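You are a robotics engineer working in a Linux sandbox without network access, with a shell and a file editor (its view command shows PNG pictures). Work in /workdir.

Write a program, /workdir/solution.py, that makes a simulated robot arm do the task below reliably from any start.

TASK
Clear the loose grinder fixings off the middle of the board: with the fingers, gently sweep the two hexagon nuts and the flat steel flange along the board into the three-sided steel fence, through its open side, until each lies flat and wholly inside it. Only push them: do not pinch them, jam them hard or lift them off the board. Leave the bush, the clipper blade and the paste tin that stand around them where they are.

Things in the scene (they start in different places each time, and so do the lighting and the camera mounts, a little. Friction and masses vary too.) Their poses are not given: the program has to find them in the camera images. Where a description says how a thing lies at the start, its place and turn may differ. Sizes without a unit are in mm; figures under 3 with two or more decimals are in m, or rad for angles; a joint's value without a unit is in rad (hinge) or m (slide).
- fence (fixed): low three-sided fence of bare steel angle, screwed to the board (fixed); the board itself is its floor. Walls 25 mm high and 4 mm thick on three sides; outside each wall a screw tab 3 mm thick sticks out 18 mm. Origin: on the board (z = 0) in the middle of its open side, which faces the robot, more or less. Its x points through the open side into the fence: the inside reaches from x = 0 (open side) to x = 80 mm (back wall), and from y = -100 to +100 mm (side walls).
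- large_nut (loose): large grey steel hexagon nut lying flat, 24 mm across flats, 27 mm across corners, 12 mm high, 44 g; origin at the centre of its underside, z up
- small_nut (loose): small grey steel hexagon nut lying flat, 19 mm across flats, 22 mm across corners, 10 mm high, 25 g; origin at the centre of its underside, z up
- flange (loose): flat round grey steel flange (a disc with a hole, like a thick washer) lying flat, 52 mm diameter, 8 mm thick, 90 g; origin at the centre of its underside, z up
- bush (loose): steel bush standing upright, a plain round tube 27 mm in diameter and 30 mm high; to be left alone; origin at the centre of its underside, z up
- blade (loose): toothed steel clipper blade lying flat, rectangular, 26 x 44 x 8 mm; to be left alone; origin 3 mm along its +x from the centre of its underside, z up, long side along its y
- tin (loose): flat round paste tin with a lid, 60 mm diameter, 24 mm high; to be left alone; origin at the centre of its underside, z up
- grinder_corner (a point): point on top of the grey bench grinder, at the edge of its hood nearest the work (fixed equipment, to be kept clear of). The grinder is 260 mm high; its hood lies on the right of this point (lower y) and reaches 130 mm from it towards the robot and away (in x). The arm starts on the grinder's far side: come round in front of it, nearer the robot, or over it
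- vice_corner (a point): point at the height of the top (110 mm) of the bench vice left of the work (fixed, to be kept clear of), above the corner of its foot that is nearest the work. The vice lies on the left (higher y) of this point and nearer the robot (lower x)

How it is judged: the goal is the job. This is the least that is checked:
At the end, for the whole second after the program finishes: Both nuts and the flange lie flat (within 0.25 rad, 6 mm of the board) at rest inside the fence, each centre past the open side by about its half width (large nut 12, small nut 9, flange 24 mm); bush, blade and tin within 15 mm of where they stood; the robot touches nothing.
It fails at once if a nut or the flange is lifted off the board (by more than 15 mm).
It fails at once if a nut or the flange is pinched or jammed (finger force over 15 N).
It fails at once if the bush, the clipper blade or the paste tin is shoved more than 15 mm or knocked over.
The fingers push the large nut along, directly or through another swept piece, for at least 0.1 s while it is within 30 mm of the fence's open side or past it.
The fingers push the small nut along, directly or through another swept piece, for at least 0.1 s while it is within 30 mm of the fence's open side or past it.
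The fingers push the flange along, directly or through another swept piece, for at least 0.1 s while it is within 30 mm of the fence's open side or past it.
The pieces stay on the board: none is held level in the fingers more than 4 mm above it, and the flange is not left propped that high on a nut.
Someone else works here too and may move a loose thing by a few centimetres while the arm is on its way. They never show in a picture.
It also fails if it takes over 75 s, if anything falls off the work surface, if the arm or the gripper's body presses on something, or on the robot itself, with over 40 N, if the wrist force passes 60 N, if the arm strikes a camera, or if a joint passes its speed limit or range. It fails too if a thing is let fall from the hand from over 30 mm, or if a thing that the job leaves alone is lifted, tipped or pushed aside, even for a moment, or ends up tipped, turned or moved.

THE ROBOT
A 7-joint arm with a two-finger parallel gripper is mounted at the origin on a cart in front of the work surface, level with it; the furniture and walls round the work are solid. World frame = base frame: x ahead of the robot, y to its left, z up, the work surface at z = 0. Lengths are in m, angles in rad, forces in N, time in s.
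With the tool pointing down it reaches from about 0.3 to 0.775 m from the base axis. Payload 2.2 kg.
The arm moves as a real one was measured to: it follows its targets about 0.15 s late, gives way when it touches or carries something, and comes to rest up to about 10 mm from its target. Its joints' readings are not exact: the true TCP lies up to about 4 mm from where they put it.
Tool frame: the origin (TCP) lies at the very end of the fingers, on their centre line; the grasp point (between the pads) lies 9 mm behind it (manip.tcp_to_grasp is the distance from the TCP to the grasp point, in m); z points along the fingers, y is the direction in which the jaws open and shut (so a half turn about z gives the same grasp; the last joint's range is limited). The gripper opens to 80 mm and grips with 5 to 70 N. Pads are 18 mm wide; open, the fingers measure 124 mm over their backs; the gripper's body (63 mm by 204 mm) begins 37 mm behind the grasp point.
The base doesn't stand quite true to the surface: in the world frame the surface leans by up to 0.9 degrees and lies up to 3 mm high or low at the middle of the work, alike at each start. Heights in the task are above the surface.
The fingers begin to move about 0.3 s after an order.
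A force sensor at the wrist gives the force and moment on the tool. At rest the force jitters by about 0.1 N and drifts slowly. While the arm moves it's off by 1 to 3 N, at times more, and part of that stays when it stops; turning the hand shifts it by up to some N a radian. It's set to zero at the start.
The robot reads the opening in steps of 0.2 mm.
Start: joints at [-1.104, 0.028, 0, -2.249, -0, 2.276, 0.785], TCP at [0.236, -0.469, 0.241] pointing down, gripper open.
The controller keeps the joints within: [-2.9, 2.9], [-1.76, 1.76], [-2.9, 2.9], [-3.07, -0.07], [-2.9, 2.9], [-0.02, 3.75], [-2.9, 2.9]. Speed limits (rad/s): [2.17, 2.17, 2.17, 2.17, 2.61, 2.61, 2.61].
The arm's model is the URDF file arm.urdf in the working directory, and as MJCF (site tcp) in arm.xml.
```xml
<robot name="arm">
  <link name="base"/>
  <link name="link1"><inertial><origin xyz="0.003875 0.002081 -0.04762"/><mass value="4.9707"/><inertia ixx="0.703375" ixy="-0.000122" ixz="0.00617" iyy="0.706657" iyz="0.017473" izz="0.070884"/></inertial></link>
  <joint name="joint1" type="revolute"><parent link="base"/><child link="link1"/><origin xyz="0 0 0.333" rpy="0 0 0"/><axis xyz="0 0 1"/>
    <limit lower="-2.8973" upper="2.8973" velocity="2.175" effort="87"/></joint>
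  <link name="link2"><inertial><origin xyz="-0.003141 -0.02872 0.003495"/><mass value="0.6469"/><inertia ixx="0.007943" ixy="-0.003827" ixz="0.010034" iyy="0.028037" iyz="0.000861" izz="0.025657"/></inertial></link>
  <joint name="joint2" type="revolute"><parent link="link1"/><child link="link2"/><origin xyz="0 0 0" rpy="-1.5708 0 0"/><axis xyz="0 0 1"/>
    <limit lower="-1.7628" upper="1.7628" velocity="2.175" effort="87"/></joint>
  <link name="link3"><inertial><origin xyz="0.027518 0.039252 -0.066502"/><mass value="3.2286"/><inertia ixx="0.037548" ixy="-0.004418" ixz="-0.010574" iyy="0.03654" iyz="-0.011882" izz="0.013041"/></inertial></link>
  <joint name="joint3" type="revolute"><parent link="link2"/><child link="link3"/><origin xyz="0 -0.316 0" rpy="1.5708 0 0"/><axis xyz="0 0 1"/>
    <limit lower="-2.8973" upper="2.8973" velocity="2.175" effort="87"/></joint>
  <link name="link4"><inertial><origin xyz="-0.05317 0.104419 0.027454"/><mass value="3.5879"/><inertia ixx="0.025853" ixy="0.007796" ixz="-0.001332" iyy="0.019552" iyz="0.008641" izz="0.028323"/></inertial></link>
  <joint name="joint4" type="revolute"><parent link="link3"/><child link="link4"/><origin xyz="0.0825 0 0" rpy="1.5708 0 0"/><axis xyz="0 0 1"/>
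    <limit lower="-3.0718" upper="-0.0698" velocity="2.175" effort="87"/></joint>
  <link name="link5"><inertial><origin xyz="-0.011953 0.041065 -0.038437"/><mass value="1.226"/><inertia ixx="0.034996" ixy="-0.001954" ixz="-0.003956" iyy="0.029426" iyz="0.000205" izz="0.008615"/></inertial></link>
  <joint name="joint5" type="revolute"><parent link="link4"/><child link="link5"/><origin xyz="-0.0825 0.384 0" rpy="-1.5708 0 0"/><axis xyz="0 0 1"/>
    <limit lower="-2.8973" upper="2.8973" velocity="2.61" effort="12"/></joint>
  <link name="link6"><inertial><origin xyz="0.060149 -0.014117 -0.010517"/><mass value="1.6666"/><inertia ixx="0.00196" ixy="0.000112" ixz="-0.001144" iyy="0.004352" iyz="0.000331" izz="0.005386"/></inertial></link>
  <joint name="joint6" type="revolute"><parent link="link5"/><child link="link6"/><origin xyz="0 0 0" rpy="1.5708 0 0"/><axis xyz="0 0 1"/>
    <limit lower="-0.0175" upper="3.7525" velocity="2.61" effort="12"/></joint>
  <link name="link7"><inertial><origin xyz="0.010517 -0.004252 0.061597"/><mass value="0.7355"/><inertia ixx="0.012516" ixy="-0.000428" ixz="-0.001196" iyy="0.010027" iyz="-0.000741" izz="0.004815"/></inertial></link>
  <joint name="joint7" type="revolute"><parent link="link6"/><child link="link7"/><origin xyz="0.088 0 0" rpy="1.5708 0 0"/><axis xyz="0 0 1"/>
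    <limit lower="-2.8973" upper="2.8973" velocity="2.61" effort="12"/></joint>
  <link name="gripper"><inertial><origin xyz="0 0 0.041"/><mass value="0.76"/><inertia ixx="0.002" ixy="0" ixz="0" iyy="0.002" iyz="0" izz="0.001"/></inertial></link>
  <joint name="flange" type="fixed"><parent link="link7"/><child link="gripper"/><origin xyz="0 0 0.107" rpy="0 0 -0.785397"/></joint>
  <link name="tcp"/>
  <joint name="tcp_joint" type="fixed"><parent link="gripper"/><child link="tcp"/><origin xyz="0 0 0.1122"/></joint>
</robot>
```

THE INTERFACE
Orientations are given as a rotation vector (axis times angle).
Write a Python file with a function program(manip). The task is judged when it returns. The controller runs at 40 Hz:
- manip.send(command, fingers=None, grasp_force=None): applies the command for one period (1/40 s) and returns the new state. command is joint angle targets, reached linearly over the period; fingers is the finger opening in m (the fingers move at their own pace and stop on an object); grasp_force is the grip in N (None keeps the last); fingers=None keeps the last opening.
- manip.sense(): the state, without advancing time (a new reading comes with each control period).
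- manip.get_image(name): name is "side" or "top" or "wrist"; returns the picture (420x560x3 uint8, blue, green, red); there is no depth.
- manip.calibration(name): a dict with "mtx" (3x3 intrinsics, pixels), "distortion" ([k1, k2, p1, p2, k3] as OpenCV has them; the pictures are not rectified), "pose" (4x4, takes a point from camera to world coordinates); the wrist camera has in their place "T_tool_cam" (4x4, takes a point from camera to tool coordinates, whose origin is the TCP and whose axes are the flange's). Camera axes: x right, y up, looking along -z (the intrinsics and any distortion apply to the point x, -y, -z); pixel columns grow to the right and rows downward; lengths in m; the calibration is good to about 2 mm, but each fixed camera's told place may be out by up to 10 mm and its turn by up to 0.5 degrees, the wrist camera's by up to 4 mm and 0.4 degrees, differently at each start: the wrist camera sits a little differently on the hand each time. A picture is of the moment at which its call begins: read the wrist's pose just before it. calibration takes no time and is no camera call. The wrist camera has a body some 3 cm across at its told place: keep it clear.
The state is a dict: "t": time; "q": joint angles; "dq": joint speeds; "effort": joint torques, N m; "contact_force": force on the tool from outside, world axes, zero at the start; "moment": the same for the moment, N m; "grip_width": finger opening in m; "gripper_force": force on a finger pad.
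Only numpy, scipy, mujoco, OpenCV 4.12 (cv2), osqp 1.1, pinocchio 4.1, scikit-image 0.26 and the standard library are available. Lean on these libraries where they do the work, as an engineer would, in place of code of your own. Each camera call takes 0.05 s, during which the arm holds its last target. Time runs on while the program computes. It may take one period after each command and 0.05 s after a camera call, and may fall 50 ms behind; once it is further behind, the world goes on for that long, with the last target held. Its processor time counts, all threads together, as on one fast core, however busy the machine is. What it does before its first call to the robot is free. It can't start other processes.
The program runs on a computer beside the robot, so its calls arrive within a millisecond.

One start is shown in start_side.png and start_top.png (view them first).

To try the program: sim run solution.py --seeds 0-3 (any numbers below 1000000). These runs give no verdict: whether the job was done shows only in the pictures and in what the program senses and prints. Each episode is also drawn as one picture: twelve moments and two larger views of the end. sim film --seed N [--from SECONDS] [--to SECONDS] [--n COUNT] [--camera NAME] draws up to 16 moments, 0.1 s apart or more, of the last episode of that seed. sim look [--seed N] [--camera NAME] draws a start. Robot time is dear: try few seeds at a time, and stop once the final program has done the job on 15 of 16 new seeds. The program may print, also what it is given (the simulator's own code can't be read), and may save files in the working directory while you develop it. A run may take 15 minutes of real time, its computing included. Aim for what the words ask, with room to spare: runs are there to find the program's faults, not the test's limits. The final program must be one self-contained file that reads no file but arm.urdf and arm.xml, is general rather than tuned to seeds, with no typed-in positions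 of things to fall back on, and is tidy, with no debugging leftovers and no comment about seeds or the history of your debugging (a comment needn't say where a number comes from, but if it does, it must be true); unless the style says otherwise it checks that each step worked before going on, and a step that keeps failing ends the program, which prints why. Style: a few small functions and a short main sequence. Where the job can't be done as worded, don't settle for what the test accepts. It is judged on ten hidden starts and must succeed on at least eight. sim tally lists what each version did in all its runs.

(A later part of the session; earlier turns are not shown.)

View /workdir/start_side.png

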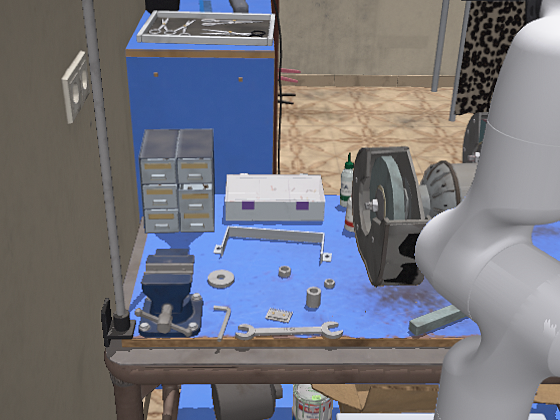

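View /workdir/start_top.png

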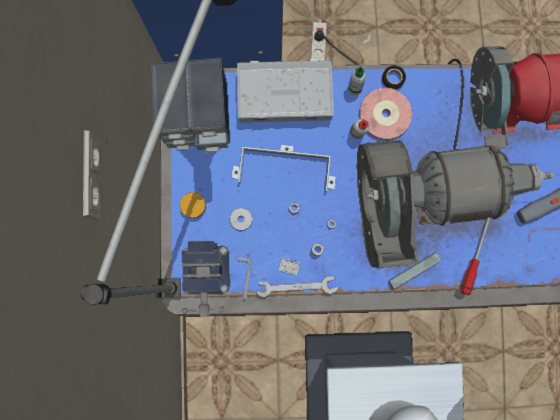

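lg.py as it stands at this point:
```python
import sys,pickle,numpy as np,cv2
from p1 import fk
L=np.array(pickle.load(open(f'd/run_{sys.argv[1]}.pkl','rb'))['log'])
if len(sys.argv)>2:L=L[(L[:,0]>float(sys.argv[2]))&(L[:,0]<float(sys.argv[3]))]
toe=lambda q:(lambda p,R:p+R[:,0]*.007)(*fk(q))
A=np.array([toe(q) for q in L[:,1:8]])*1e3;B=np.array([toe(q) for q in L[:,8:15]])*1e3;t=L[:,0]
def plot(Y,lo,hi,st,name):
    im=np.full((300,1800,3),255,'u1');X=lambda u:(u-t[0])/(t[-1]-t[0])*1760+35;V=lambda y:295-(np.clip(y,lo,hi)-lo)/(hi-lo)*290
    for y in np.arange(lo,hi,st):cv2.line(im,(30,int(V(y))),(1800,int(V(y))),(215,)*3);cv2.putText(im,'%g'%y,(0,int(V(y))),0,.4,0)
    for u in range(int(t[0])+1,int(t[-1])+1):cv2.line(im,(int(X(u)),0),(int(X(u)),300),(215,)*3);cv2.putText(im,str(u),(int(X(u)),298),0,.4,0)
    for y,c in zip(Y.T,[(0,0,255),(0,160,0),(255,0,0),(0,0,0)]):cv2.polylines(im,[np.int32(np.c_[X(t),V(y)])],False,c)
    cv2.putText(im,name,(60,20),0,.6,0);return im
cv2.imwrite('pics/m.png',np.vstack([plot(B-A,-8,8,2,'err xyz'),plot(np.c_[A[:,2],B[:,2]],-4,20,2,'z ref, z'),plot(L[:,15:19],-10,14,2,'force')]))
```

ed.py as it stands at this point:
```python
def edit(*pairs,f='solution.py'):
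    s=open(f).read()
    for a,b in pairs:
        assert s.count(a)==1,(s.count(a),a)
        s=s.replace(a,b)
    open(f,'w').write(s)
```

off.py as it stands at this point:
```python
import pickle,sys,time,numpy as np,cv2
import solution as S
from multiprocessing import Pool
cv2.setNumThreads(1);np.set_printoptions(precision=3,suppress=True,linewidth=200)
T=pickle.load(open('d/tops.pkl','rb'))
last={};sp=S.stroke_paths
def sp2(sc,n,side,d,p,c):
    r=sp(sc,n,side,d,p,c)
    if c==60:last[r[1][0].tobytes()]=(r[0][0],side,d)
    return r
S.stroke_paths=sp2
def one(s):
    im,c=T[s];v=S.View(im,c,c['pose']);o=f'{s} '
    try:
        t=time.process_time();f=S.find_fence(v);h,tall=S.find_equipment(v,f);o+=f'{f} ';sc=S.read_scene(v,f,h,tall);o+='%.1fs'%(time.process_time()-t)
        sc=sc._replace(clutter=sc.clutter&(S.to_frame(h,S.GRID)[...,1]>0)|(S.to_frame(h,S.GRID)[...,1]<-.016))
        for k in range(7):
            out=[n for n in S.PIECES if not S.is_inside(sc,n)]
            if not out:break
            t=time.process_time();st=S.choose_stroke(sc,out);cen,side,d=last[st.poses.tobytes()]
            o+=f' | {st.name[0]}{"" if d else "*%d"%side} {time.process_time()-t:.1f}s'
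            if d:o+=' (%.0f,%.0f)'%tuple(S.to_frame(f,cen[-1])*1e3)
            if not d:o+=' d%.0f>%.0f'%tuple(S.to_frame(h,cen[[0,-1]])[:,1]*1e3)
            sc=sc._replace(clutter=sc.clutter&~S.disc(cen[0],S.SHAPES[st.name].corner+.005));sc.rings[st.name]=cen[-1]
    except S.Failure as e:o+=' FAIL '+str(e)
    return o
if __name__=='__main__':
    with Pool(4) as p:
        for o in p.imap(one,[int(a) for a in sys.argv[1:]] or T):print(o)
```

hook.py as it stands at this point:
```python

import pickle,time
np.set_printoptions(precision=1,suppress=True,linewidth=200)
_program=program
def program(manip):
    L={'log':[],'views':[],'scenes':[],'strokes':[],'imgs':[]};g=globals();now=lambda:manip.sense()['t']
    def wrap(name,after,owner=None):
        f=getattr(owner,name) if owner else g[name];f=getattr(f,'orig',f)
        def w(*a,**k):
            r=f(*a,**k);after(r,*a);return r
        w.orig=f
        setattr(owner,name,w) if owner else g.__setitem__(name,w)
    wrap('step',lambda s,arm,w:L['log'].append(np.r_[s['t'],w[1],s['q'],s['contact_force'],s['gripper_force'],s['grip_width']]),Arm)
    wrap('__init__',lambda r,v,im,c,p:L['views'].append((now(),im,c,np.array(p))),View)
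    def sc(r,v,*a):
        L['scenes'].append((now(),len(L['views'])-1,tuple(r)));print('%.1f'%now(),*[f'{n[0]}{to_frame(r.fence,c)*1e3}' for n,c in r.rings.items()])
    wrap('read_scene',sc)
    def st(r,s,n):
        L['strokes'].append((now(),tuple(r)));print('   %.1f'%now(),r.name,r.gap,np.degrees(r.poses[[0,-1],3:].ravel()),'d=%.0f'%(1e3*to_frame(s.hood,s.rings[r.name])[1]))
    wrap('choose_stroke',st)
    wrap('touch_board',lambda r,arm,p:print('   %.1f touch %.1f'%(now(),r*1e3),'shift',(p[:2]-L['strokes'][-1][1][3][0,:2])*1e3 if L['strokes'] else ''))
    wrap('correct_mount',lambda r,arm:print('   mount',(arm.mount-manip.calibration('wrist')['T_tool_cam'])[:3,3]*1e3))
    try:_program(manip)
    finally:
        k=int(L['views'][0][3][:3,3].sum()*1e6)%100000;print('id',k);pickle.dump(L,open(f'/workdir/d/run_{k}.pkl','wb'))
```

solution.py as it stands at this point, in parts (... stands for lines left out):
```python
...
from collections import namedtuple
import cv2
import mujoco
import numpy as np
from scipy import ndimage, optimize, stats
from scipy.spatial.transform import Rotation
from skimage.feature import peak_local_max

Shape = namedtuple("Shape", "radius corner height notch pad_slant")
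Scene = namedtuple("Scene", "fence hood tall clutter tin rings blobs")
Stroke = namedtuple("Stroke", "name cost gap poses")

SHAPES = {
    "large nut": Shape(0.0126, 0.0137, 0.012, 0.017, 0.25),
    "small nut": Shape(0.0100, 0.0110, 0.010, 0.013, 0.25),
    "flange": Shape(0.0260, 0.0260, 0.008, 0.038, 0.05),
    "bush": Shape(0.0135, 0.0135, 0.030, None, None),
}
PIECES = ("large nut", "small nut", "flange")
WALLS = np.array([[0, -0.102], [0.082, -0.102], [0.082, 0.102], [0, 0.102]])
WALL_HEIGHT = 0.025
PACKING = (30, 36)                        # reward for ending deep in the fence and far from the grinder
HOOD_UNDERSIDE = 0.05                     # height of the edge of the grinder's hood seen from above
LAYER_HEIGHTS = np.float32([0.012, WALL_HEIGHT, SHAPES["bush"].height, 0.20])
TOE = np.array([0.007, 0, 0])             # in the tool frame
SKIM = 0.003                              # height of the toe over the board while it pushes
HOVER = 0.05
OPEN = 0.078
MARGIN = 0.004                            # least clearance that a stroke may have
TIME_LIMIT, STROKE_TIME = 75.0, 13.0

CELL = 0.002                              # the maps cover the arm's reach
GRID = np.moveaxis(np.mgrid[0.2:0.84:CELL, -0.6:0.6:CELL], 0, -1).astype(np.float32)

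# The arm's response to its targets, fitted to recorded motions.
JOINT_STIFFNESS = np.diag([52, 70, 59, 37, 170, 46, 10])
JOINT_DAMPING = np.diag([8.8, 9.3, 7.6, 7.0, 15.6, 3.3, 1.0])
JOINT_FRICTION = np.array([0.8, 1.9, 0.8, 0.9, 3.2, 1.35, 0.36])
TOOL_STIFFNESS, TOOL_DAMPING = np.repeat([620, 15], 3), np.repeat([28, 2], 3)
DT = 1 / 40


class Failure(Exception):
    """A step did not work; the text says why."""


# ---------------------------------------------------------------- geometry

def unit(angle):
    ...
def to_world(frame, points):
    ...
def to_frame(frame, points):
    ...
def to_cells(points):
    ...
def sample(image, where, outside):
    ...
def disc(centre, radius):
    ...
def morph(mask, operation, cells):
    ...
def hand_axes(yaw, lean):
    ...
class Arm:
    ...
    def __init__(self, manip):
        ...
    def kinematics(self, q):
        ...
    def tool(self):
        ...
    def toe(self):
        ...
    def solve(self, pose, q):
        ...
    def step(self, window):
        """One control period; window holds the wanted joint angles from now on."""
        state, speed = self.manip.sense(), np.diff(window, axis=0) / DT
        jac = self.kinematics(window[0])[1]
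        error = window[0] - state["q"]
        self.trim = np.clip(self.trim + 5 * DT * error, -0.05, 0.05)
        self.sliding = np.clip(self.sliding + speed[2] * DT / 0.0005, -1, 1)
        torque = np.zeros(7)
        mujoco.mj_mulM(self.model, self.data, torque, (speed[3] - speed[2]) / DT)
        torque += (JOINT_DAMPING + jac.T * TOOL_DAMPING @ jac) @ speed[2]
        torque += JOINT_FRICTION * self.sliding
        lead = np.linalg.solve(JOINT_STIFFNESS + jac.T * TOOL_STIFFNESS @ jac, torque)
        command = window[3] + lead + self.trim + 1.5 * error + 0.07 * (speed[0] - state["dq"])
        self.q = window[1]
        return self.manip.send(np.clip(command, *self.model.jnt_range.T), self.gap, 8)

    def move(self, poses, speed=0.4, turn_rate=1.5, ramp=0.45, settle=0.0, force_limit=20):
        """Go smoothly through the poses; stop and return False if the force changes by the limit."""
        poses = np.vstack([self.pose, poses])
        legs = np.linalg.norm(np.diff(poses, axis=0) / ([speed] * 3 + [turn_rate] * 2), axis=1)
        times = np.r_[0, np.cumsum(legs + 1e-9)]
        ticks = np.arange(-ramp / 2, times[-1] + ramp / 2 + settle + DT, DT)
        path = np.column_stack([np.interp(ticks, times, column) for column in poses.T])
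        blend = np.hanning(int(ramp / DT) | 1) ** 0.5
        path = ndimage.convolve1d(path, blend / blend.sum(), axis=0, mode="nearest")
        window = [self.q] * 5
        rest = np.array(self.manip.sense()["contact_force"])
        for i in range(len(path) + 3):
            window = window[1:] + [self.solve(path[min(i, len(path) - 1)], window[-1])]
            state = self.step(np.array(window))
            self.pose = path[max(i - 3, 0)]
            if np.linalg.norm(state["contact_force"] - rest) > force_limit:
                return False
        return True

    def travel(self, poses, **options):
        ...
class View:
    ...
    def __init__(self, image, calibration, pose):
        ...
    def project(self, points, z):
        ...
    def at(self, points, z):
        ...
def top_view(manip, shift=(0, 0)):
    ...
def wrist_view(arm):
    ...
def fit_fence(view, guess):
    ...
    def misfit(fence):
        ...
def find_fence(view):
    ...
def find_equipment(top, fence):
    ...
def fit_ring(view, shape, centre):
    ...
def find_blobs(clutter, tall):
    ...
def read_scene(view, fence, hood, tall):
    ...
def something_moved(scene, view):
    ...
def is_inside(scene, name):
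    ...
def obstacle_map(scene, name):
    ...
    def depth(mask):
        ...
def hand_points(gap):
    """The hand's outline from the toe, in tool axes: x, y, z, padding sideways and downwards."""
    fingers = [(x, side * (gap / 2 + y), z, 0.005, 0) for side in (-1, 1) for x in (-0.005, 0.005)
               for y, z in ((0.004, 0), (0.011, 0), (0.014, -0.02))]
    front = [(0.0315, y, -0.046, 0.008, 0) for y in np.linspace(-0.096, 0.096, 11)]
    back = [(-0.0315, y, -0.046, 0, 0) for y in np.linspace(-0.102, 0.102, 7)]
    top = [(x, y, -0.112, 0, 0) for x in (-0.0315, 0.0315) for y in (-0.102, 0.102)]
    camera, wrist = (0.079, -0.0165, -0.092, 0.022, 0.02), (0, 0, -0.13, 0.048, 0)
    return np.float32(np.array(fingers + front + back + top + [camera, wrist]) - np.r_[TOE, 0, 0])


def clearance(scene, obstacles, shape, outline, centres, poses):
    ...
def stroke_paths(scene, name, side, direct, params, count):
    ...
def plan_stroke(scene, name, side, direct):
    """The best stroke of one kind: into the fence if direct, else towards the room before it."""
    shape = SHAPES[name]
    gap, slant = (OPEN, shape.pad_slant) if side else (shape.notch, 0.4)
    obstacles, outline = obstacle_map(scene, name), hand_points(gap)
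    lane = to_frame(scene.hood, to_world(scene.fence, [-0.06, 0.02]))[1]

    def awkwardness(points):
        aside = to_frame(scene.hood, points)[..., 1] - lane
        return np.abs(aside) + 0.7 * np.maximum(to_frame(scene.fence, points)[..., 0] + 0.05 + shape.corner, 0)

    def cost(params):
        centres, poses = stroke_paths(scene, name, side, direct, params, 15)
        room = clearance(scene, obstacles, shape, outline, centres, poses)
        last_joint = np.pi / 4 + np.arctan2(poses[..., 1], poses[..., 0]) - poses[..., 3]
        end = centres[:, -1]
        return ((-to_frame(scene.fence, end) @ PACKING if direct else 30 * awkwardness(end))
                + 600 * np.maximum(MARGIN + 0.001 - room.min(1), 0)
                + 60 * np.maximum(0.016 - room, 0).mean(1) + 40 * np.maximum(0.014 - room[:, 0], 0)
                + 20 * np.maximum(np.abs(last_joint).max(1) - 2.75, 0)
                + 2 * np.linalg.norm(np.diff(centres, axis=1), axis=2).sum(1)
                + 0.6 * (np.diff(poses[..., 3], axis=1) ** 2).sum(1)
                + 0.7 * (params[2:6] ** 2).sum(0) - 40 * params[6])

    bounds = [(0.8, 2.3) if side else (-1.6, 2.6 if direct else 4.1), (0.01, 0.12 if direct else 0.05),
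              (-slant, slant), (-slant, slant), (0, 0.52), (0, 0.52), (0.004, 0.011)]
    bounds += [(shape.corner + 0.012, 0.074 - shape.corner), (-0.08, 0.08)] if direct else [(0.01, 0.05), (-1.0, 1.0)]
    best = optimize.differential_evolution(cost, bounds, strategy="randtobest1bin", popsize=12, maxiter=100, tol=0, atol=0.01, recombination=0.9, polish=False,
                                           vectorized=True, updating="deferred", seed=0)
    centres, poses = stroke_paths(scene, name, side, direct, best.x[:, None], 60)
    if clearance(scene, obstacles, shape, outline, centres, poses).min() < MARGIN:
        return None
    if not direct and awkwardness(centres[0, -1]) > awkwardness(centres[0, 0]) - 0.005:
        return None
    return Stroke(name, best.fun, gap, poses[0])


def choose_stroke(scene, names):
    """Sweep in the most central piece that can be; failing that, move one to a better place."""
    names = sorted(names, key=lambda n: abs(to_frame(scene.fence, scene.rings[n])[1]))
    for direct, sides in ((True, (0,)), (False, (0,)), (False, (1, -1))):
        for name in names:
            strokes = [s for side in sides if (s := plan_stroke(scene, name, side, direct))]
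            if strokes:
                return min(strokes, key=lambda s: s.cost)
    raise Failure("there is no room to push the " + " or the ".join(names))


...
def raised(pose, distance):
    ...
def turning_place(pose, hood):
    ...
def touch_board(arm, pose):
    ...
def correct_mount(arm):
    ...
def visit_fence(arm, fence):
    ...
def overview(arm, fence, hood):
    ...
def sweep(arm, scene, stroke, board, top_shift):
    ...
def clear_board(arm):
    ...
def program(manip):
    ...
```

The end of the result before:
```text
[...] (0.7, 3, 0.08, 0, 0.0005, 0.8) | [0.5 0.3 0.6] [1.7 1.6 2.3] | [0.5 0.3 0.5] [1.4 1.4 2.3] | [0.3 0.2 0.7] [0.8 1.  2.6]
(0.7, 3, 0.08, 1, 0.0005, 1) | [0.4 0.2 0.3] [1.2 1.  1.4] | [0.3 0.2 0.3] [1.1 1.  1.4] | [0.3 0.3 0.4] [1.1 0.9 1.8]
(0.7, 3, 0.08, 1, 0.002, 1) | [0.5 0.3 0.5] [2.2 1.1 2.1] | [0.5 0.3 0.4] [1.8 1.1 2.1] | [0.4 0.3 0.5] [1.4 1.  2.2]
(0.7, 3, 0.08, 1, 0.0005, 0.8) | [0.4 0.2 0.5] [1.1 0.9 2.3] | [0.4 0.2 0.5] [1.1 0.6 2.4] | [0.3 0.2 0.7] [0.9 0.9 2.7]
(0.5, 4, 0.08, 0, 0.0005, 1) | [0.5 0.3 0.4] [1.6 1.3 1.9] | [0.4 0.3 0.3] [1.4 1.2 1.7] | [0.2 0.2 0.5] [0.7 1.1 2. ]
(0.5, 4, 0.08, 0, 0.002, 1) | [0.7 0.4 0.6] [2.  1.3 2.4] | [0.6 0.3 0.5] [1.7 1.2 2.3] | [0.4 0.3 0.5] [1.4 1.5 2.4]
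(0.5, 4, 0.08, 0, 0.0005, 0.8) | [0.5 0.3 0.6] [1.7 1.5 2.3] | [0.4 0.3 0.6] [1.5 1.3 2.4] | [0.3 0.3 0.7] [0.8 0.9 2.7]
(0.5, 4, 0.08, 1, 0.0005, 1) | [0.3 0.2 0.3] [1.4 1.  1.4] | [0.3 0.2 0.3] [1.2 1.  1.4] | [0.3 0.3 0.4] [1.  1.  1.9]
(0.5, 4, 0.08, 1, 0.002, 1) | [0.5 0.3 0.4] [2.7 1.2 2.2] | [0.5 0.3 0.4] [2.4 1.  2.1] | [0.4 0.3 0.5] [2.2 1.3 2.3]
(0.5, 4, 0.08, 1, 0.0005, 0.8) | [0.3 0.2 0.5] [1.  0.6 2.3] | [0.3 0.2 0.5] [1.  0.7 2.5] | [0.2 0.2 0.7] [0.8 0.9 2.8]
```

```bash
cd /workdir; python - <<'E'
s=open('solution.py').read()
s=s.replace("+ 5 * DT","+ 2.5 * DT").replace("1.5 * error + 0.07","0.4 * error + 0.04")
s=s.replace("speed[3]","speed[-1]").replace("speed[2]","speed[-2]").replace("window[3]","window[LEAD]").replace("[self.q] * 5","[self.q] * (LEAD + 2)").replace("len(path) + 3","len(path) + LEAD").replace("i - 3","i - LEAD")
s=s.replace("DT = 1 / 40\n","DT = 1 / 40\nLEAD = 4                                  # control periods between a command and its effect\n")
open('solution.py','w').write(s)
E
cat solution.py hook.py > dev.py; sim run dev.py --seeds 0 | tee out.txt; python lg.py $(awk '/ id /{print $2}' out.txt)
```

View /workdir/pics/m.png

```text
seed 0: ran (41.51 s, 0.93 s of it while the program computed)
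  peaks (forces smoothed over 0.04 s; joint_speed as a share of its limit): {'wrist_N': 10.81, 'joint_speed': 0.76}
  printed:
       5.4 touch 0.3 shift 
       mount [ 3.  -2.   1.2]
    8.2 l[-86.4 -82.9] s[-15.1 -38.9] f[-43.1  53.5] b[-150.5   24.6]
       8.4 small nut 0.013 [64.1  1.5 63.4  0.2] d=129
       12.5 touch 0.3 shift [-4.6 -0.9]
    19.0 l[-86.2 -82.5] s[59.9 82.4] f[-43.   53.8] b[-150.4   24.9]
       19.2 flange 0.038 [-9.5  1.8 -0.6  0.2] d=220
       23.0 touch -1.1 shift [-3.7 -2.1]
    28.4 l[-86.3 -82.5] s[59.9 82.3] f[49.2 41.4] b[-150.4   24.9]
       28.6 large nut 0.017 [87.7  7.1 37.4  4.4] d=81
       33.0 touch -0.5 shift [-4.6 -1. ]
    40.2 l[61.4 -1.8] s[59.9 82.4] f[49.2 41.5] b[-150.4   24.9]
    Both nuts and the flange lie inside the fence.
    id 38820
seed 0 drawn, picture: /workdir/pics/film_7_0.png
1 run
```

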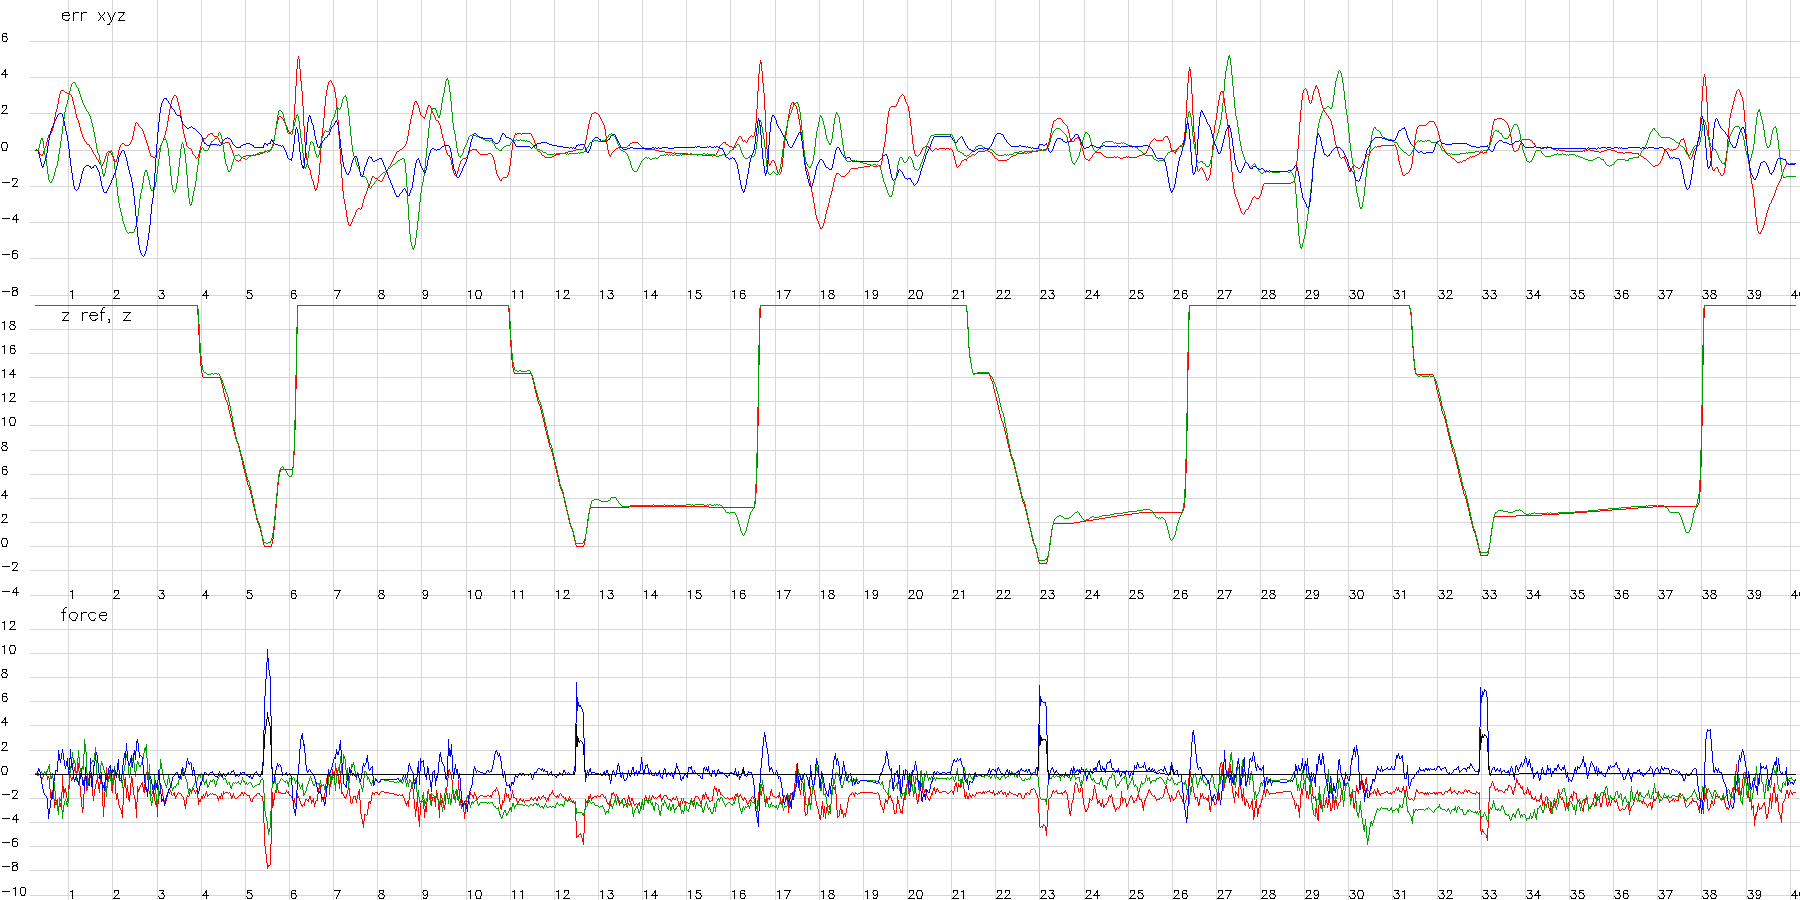

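View /workdir/pics/film_7_0.png

```bash
cd /workdir; sim run dev.py --seeds 3,143,178 | tee out.txt
```

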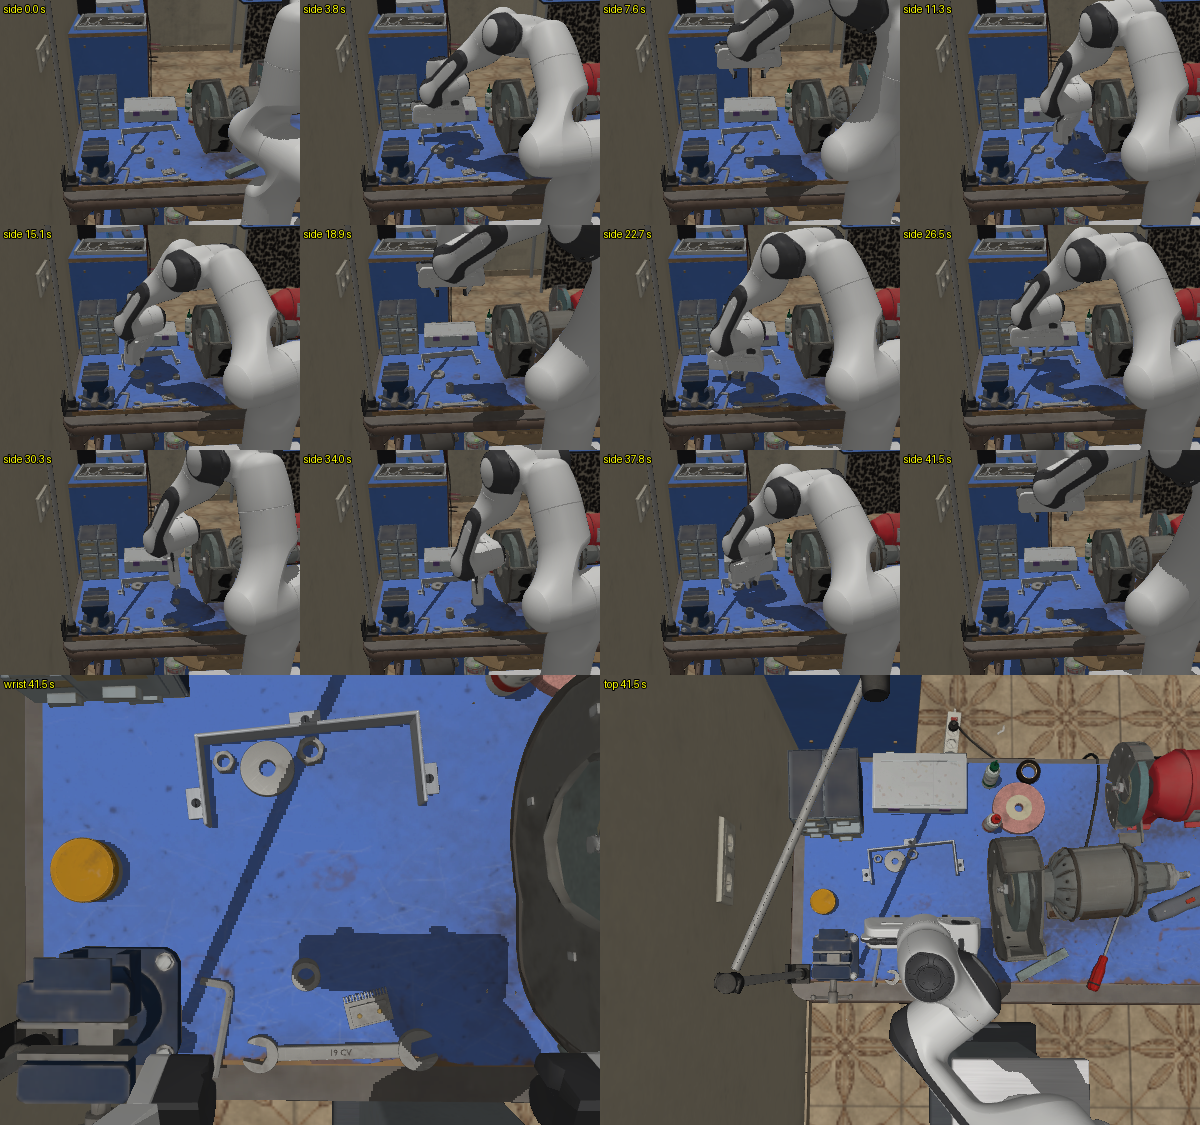

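```text
seed 3: ran (47.79 s, 2.57 s of it while the program computed)
  peaks (forces smoothed over 0.04 s; joint_speed as a share of its limit): {'wrist_N': 7.72, 'joint_speed': 0.68}; upsets: ['large_nut was moved 25 mm at 2.7 s']
  printed:
       5.4 touch 1.2 shift 
       mount [ 1.2 -1.   0.5]
    8.2 l[-105.1  -26.1] s[-81.5  99.9] f[-134.9 -143.4] b[-186.7  -68.4]
       8.3 large nut 0.017 [25.   1.3 28.3  0. ] d=143
       12.2 touch -0.8 shift [-3.4 -0.3]
    19.1 l[39.1 80.7] s[-81.7 100.1] f[-134.9 -143.1] b[-186.8  -68.2]
       19.4 small nut 0.013 [-60.1   0.6  30.1   0.1] d=263
    Looking again for the small nut: something has been moved.
    23.4 l[39.2 80.9] s[-81.6 100.2] f[-134.9 -143. ] b[-186.7  -68.1]
       23.6 small nut 0.013 [-59.1   0.9  30.1   0. ] d=263
       27.8 touch -0.5 shift [-4.3 -3.2]
    35.0 l[39.  80.4] s[43.2 49. ] f[-135.  -143.4] b[-186.8  -68.5]
       35.7 flange 0.078 [92.7 18.5 98.4 22.4] d=34
       40.3 touch -0.4 shift [-4.  1.]
    45.7 l[39.1 80.5] s[43.2 49. ] f[ -82.8 -132.5] b[-186.7  -68.4]
    Stopped: there is no room to push the flange.
    id 39200
seed 143: ran (67.93 s, 4.66 s of it while the program computed)
  peaks (forces smoothed over 0.04 s; joint_speed as a share of its limit): {'wrist_N': 9.74, 'joint_speed': 0.72}
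  printed:
       5.4 touch 0.9 shift 
       mount [-0.1 -0.6 -0. ]
    8.2 l[-74.9  39.2] s[-115.2 -127.2] f[-52.  124.1] b[-185.4   34.3]
       8.4 large nut 0.017 [12.   4.4 24.3  0. ] d=182
       12.2 touch -0.9 shift [-2.8  0.1]
    18.4 l[53.4 73.5] s[-115.2 -126.9] f[-52.1 124.4] b[-185.4   34.6]
       18.6 flange 0.038 [-66.2   9.    7.3   0.4] d=267
       22.8 touch -0.7 shift [-3.1 -0.2]
    29.8 l[53.5 73.3] s[-115.2 -127. ] f[46.6 28. ] b[-185.4   34.4]
       30.7 small nut 0.078 [93.4 29.8 87.1 16.7] d=15
       35.4 touch 0.1 shift [-2.2  0.3]
    41.2 l[53.3 73. ] s[-185.1 -120.9] f[46.4 27.8] b[-185.5   34.2]
       42.1 small nut 0.078 [ 93.4  26.  117.1  23.7] d=21
       46.7 touch -0.3 shift [-2.5  1.4]
    53.2 l[53.4 73.1] s[-140.6 -118.9] f[46.5 27.9] b[-185.4   34.3]
       54.1 small nut 0.078 [ 94.9  29.4 135.3  29.6] d=23
       58.7 touch 0.2 shift [-1.8  1.3]
    65.5 l[53.4 73.1] s[ -92.  -111.3] f[46.5 27.9] b[-185.4   34.2]
       66.6 small nut 0.078 [93.9 23.1 59.8  9.5] d=31
    Stopped: time ran out before sweeping in the small nut.
    id 66190
seed 178: ran (57.31 s, 1.43 s of it while the program computed)
  peaks (forces smoothed over 0.04 s; joint_speed as a share of its limit): {'wrist_N': 10.83, 'joint_speed': 0.8}
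  printed:
       5.4 touch 0.2 shift 
       mount [-2.5  0.9 -1. ]
    8.2 l[  9.9 170.2] s[-46.2 -43. ] f[-79.7  69.9] b[-165.1   63.9]
       8.4 small nut 0.013 [86.9  5.5 36.8  1.7] d=85
       12.8 touch -0.3 shift [-5.2  1.8]
    19.9 l[ 10.  170.9] s[64.1 83.3] f[-79.6  70.6] b[-165.2   64.5]
       20.1 flange 0.038 [-28.1   4.4  -0.    0.6] d=202
       24.0 touch -1.6 shift [-4.5 -0.5]
    30.1 l[ 10.  170.7] s[64.1 83.2] f[48.1 45. ] b[-165.2   64.4]
       30.6 large nut 0.017 [220.1   3.2 198.    0.2] d=289
       36.4 touch 0.2 shift [-6.8 -1.2]
    43.7 l[-61.9  97.9] s[63.9 82.5] f[48.1 44.3] b[-165.1   63.8]
       43.9 large nut 0.017 [-73.    3.   25.8  17.3] d=227
       48.2 touch -1.0 shift [-5.  -0.3]
    56.0 l[61.3 -1. ] s[64.  82.8] f[47.9 44.5] b[-165.3   64. ]
    Both nuts and the flange lie inside the fence.
    id 61548
seed 3 drawn, picture: /workdir/pics/film_10_3.png
seed 143 drawn, picture: /workdir/pics/film_10_143.png
seed 178 drawn, picture: /workdir/pics/film_10_178.png
3 run
```

```bash
cd /workdir; a=$(sim film --seed 143 --from 35.5 --to 38.3 --n 8 --camera wrist | awk '{print $NF}'|tail -1); b=$(sim film --seed 143 --from 59 --to 61.8 --n 8 --camera wrist| awk '{print $NF}'|tail -1); c=$(sim film --seed 3 --from 40.5 --to 42.8 --n 8 --camera wrist| awk '{print $NF}'|tail -1); d=$(sim film --seed 143 --from 35.5 --to 36.5 --n 2 --camera side| awk '{print $NF}'|tail -1); cp $d pics/m2.png; python -c "
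import cv2,numpy as np
cv2.imwrite('pics/m.png',np.vstack([cv2.imread(f) for f in '$a $b $c'.split()]))"
```

View /workdir/pics/m.png

View /workdir/pics/m2.png

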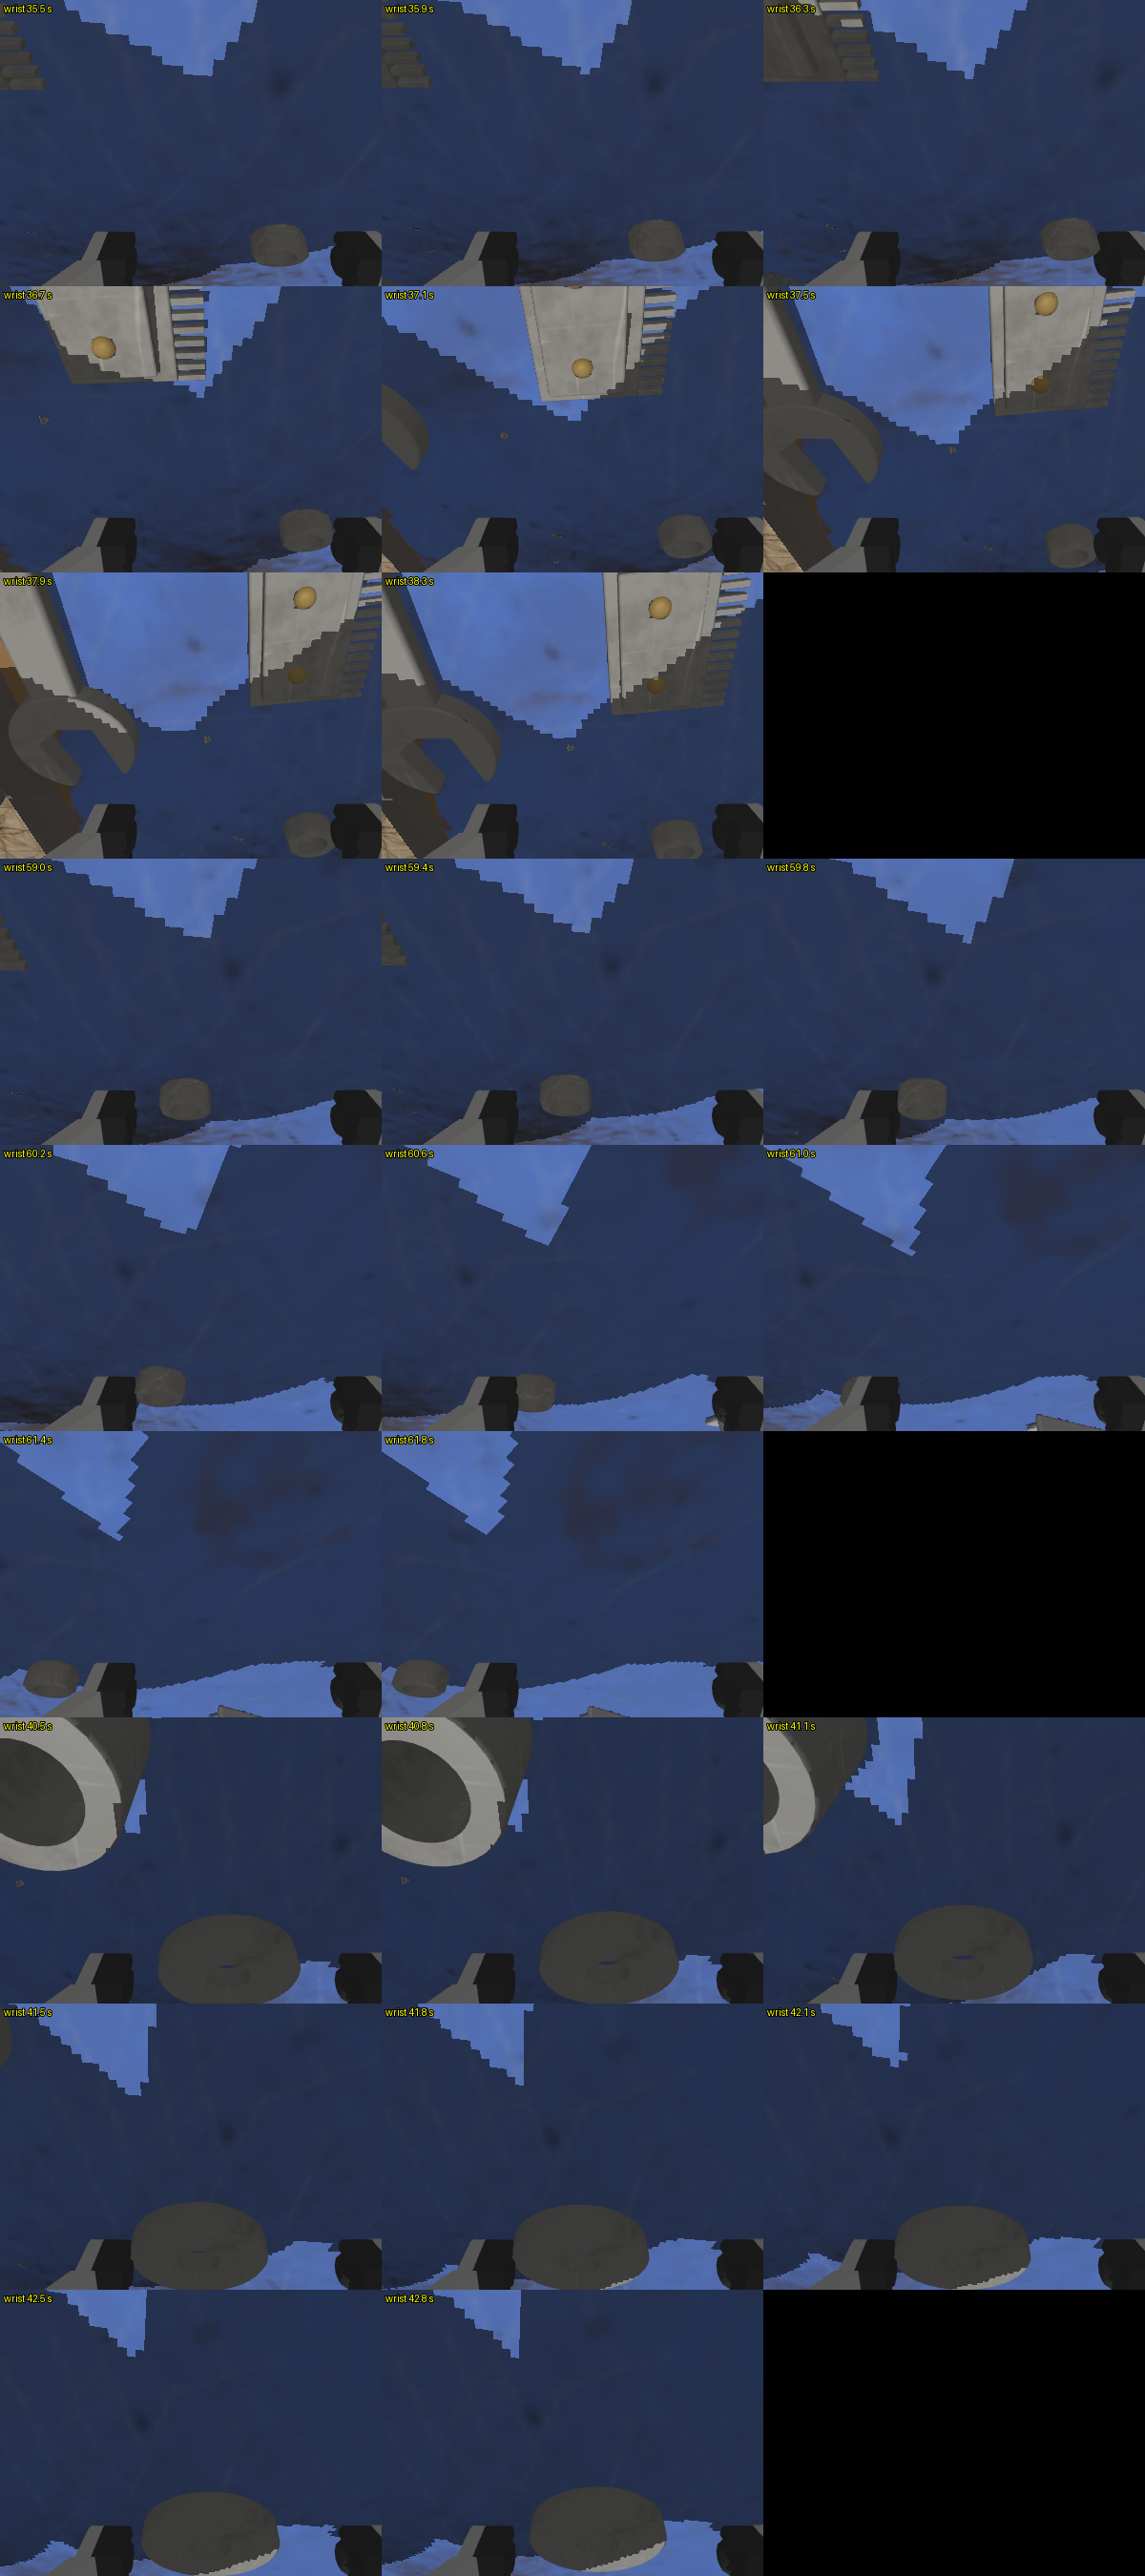

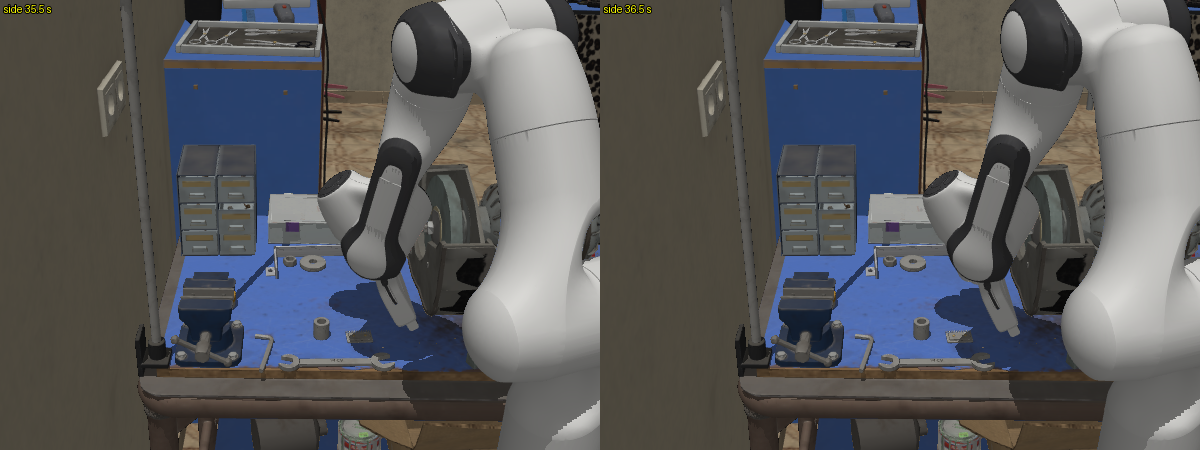

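```bash
cd /workdir; python - <<'E'
from ed import edit
edit((" notch pad_slant"," notch"),("0.017, 0.25)","0.017)"),("0.013, 0.25)","0.013)"),("0.038, 0.05)","0.038)"),("None, None)","None)"),
("(OPEN, shape.pad_slant) if side","(OPEN, 0.0) if side"),
("front = [(0.0315,","front = [(0.022,"),("back = [(-0.0315,","back = [(-0.022,"),
("(0, 0.52), (0, 0.52)","(0, 0.6), (0, 0.6)"),
("(0.01, 0.12 if direct else 0.05),","(0.01, 0.12 if direct else leg),"),
("else [(0.01, 0.05), (-1.0, 1.0)]","else [(0.01, leg), (-turn, turn)]"),
("    bounds = [(0.8","    leg, turn = (0.03, 0.4) if side else (0.05, 1.0)\n    bounds = [(0.8"),
("seed=0)","seed=RANDOM)"),("DT = 1 / 40\n","DT = 1 / 40\n"),("CELL = 0.002 ","RANDOM = np.random.default_rng(0)\n\nCELL = 0.002 "),
("((True, (0,)), (False","((True, (0,)), (True, (0, 0)), (False"),
("> force_limit:\n","> force_limit:\n                self.sliding[:] = 0\n"),
)
import pickle,numpy as np,solution as S,glob
np.set_printoptions(precision=2,suppress=True,linewidth=200)
for k in(39200,61548,66190):
    L=pickle.load(open(f'd/run_{k}.pkl','rb'));G=np.array(L['log']);v=abs(np.diff(G[:,8:15],axis=0)/np.diff(G[:,:1],axis=0))/([2.17]*4+[2.61]*3);print(v.max(0),G[v.argmax(0),0],G[:,8:15].min(0),G[:,8:15].max(0))
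    r=S.find_fence(S.View(*L['views'][0][1:]))
    for t,i,sc in L['scenes'][:-1]:
        sc=S.Scene(*sc);w=S.View(*L['views'][i][1:])
        print(' ',np.array([[S.fit_ring(w,s,c)[1] for s in S.SHAPES.values()] for c in sc.rings.values()]).ravel(),len(sc.blobs),end=' ')
        for j in(1,2):
            v=S.View(*L['views'][i+j][1:])
            if j==2:v.pose[:2,3]+=sc.fence[:2]-r[:2]
            print([(S.to_frame(sc.fence,b[0]),round(float(b[1]),3)) for b in sc.blobs if S.something_moved(sc._replace(blobs=[b]),v)],end='')
        print()
E
OMP_NUM_THREADS=1 OPENBLAS_NUM_THREADS=1 python off.py | grep -E 'FAIL|\*'
```

```text
[0.43 0.61 0.22 0.66 0.32 0.42 0.68] [ 2.37  7.22  1.79  2.34 44.04  2.82 45.04] [-1.1  -0.39 -0.1  -2.37 -0.69  1.87 -0.08] [ 0.58  0.94  0.58 -1.47  0.14  2.79  2.44]
  [0.12 1.   1.   0.46 1.   0.12 1.   0.75 1.   1.   0.03 1.   1.   0.65 1.   0.04] 9 [][]
  [0.19 0.62 1.   0.58 1.   0.13 1.   0.75 1.   1.   0.04 1.   1.   0.66 1.   0.05] 10 [][(array([-0.23,  0.23]), 0.01)]
  [0.21 0.61 1.   0.58 1.   0.12 1.   0.75 1.   1.   0.03 1.   1.   0.66 1.   0.05] 9 [][]
  [0.19 0.66 1.   0.57 1.   0.17 1.   0.74 1.   1.   0.04 0.77 0.72 0.66 1.   0.04] 9 [][]
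[0.35 0.67 0.27 0.8  0.3  0.44 0.74] [ 2.33 54.91 31.15 54.98  2.31  2.73 31.35] [-1.1  -0.46 -0.26 -2.57 -0.37  1.91 -2.46] [ 0.71  0.95  0.63 -1.48  0.26  2.77  2.68]
  [0.26 0.7  1.   0.64 1.   0.14 1.   1.   1.   1.   0.03 0.76 0.56 1.   1.   0.14] 14 [][]
  [0.24 0.67 1.   0.64 1.   0.17 0.77 0.59 1.   1.   0.04 0.77 0.55 1.   1.   0.17] 10 [][]
  [0.24 0.68 1.   0.62 1.   0.17 0.77 0.58 1.   1.   0.05 0.76 0.56 1.   1.   0.17] 10 [][]
  [0.23 0.7  1.   1.   1.   0.16 0.77 0.59 1.   1.   0.04 0.76 0.56 1.   1.   0.16] 12 [][]
[0.43 0.6  0.23 0.65 0.44 0.42 0.72] [ 2.36  7.23  1.78  2.31 63.4   2.78 64.85] [-1.1  -0.41 -0.11 -2.54 -1.15  1.87 -0.4 ] [ 0.56  0.93  0.6  -1.49  0.23  2.72  2.38]
  [0.13 1.   1.   0.55 1.   0.17 1.   0.74 1.   1.   0.07 1.   0.54 0.62 1.   0.07] 9 [][]
  [0.23 0.7  1.   0.6  1.   0.15 1.   0.75 1.   1.   0.08 1.   0.56 0.62 1.   0.07] 9 [][]
  [0.22 0.69 1.   0.59 1.   0.17 1.   0.75 1.   1.   0.07 0.76 0.52 0.62 1.   0.08] 9 [][]
  [0.23 0.72 1.   0.6  1.   0.15 1.   0.75 1.   1.   0.07 0.76 0.57 0.62 1.   0.08] 9 [][]
  [0.22 0.67 1.   0.59 1.   0.12 1.   0.73 1.   1.   0.06 0.77 0.53 0.61 1.   0.07] 9 [][]
109 [0.584 0.205 0.039] 0.3s | l 0.2s (60,80) | f 0.4s (48,37) FAIL there is no room to push the small nut
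114 [0.575 0.202 0.04 ] 0.3s | s 0.2s (63,80) | l 0.2s (32,80) | f*1 1.2s d23>25 FAIL there is no room to push the flange
115 [ 0.601  0.22  -0.177] 0.3s | l 0.3s (48,80) | s 0.3s (51,51) FAIL there is no room to push the flange
135 [ 0.596  0.244 -0.095] 0.3s | s 0.3s (63,33) | f 0.2s (48,-7) | l*0 1.1s d95>171 FAIL there is no room to push the large nut
140 [0.615 0.219 0.044] 0.2s | l 0.2s (53,76) | s 1.4s (24,78) | f*-1 1.2s d33>42 | f 0.2s (48,31)
143 [0.612 0.227 0.077] 0.2s | l 0.2s (52,73) | f 0.2s (48,27) FAIL there is no room to push the small nut
152 [0.609 0.209 0.012] 0.2s | s 0.3s (54,76) | f 0.2s (48,35) | l*0 1.0s d253>153 | l 0.3s (42,-10)
164 [ 0.552  0.256 -0.119] 0.2s | f 0.1s (48,68) | s 0.5s (63,26) | l*0 1.0s d128>186 FAIL there is no room to push the large nut
169 [ 0.568  0.257 -0.107] 0.2s | f 0.2s (48,69) | s 0.2s (63,29) | l*1 1.5s d22>34 | l 0.3s (33,26)
178 [ 0.558  0.203 -0.078] 0.2s | s 0.2s (63,80) | f 0.2s (47,40) | l*0 1.3s d289>221 | l 0.3s (60,-4)
179 [0.617 0.221 0.089] 0.3s | f 0.2s (48,68) | s*0 2.5s d300>207 | s 0.3s (47,26) FAIL there is no room to push the large nut
```

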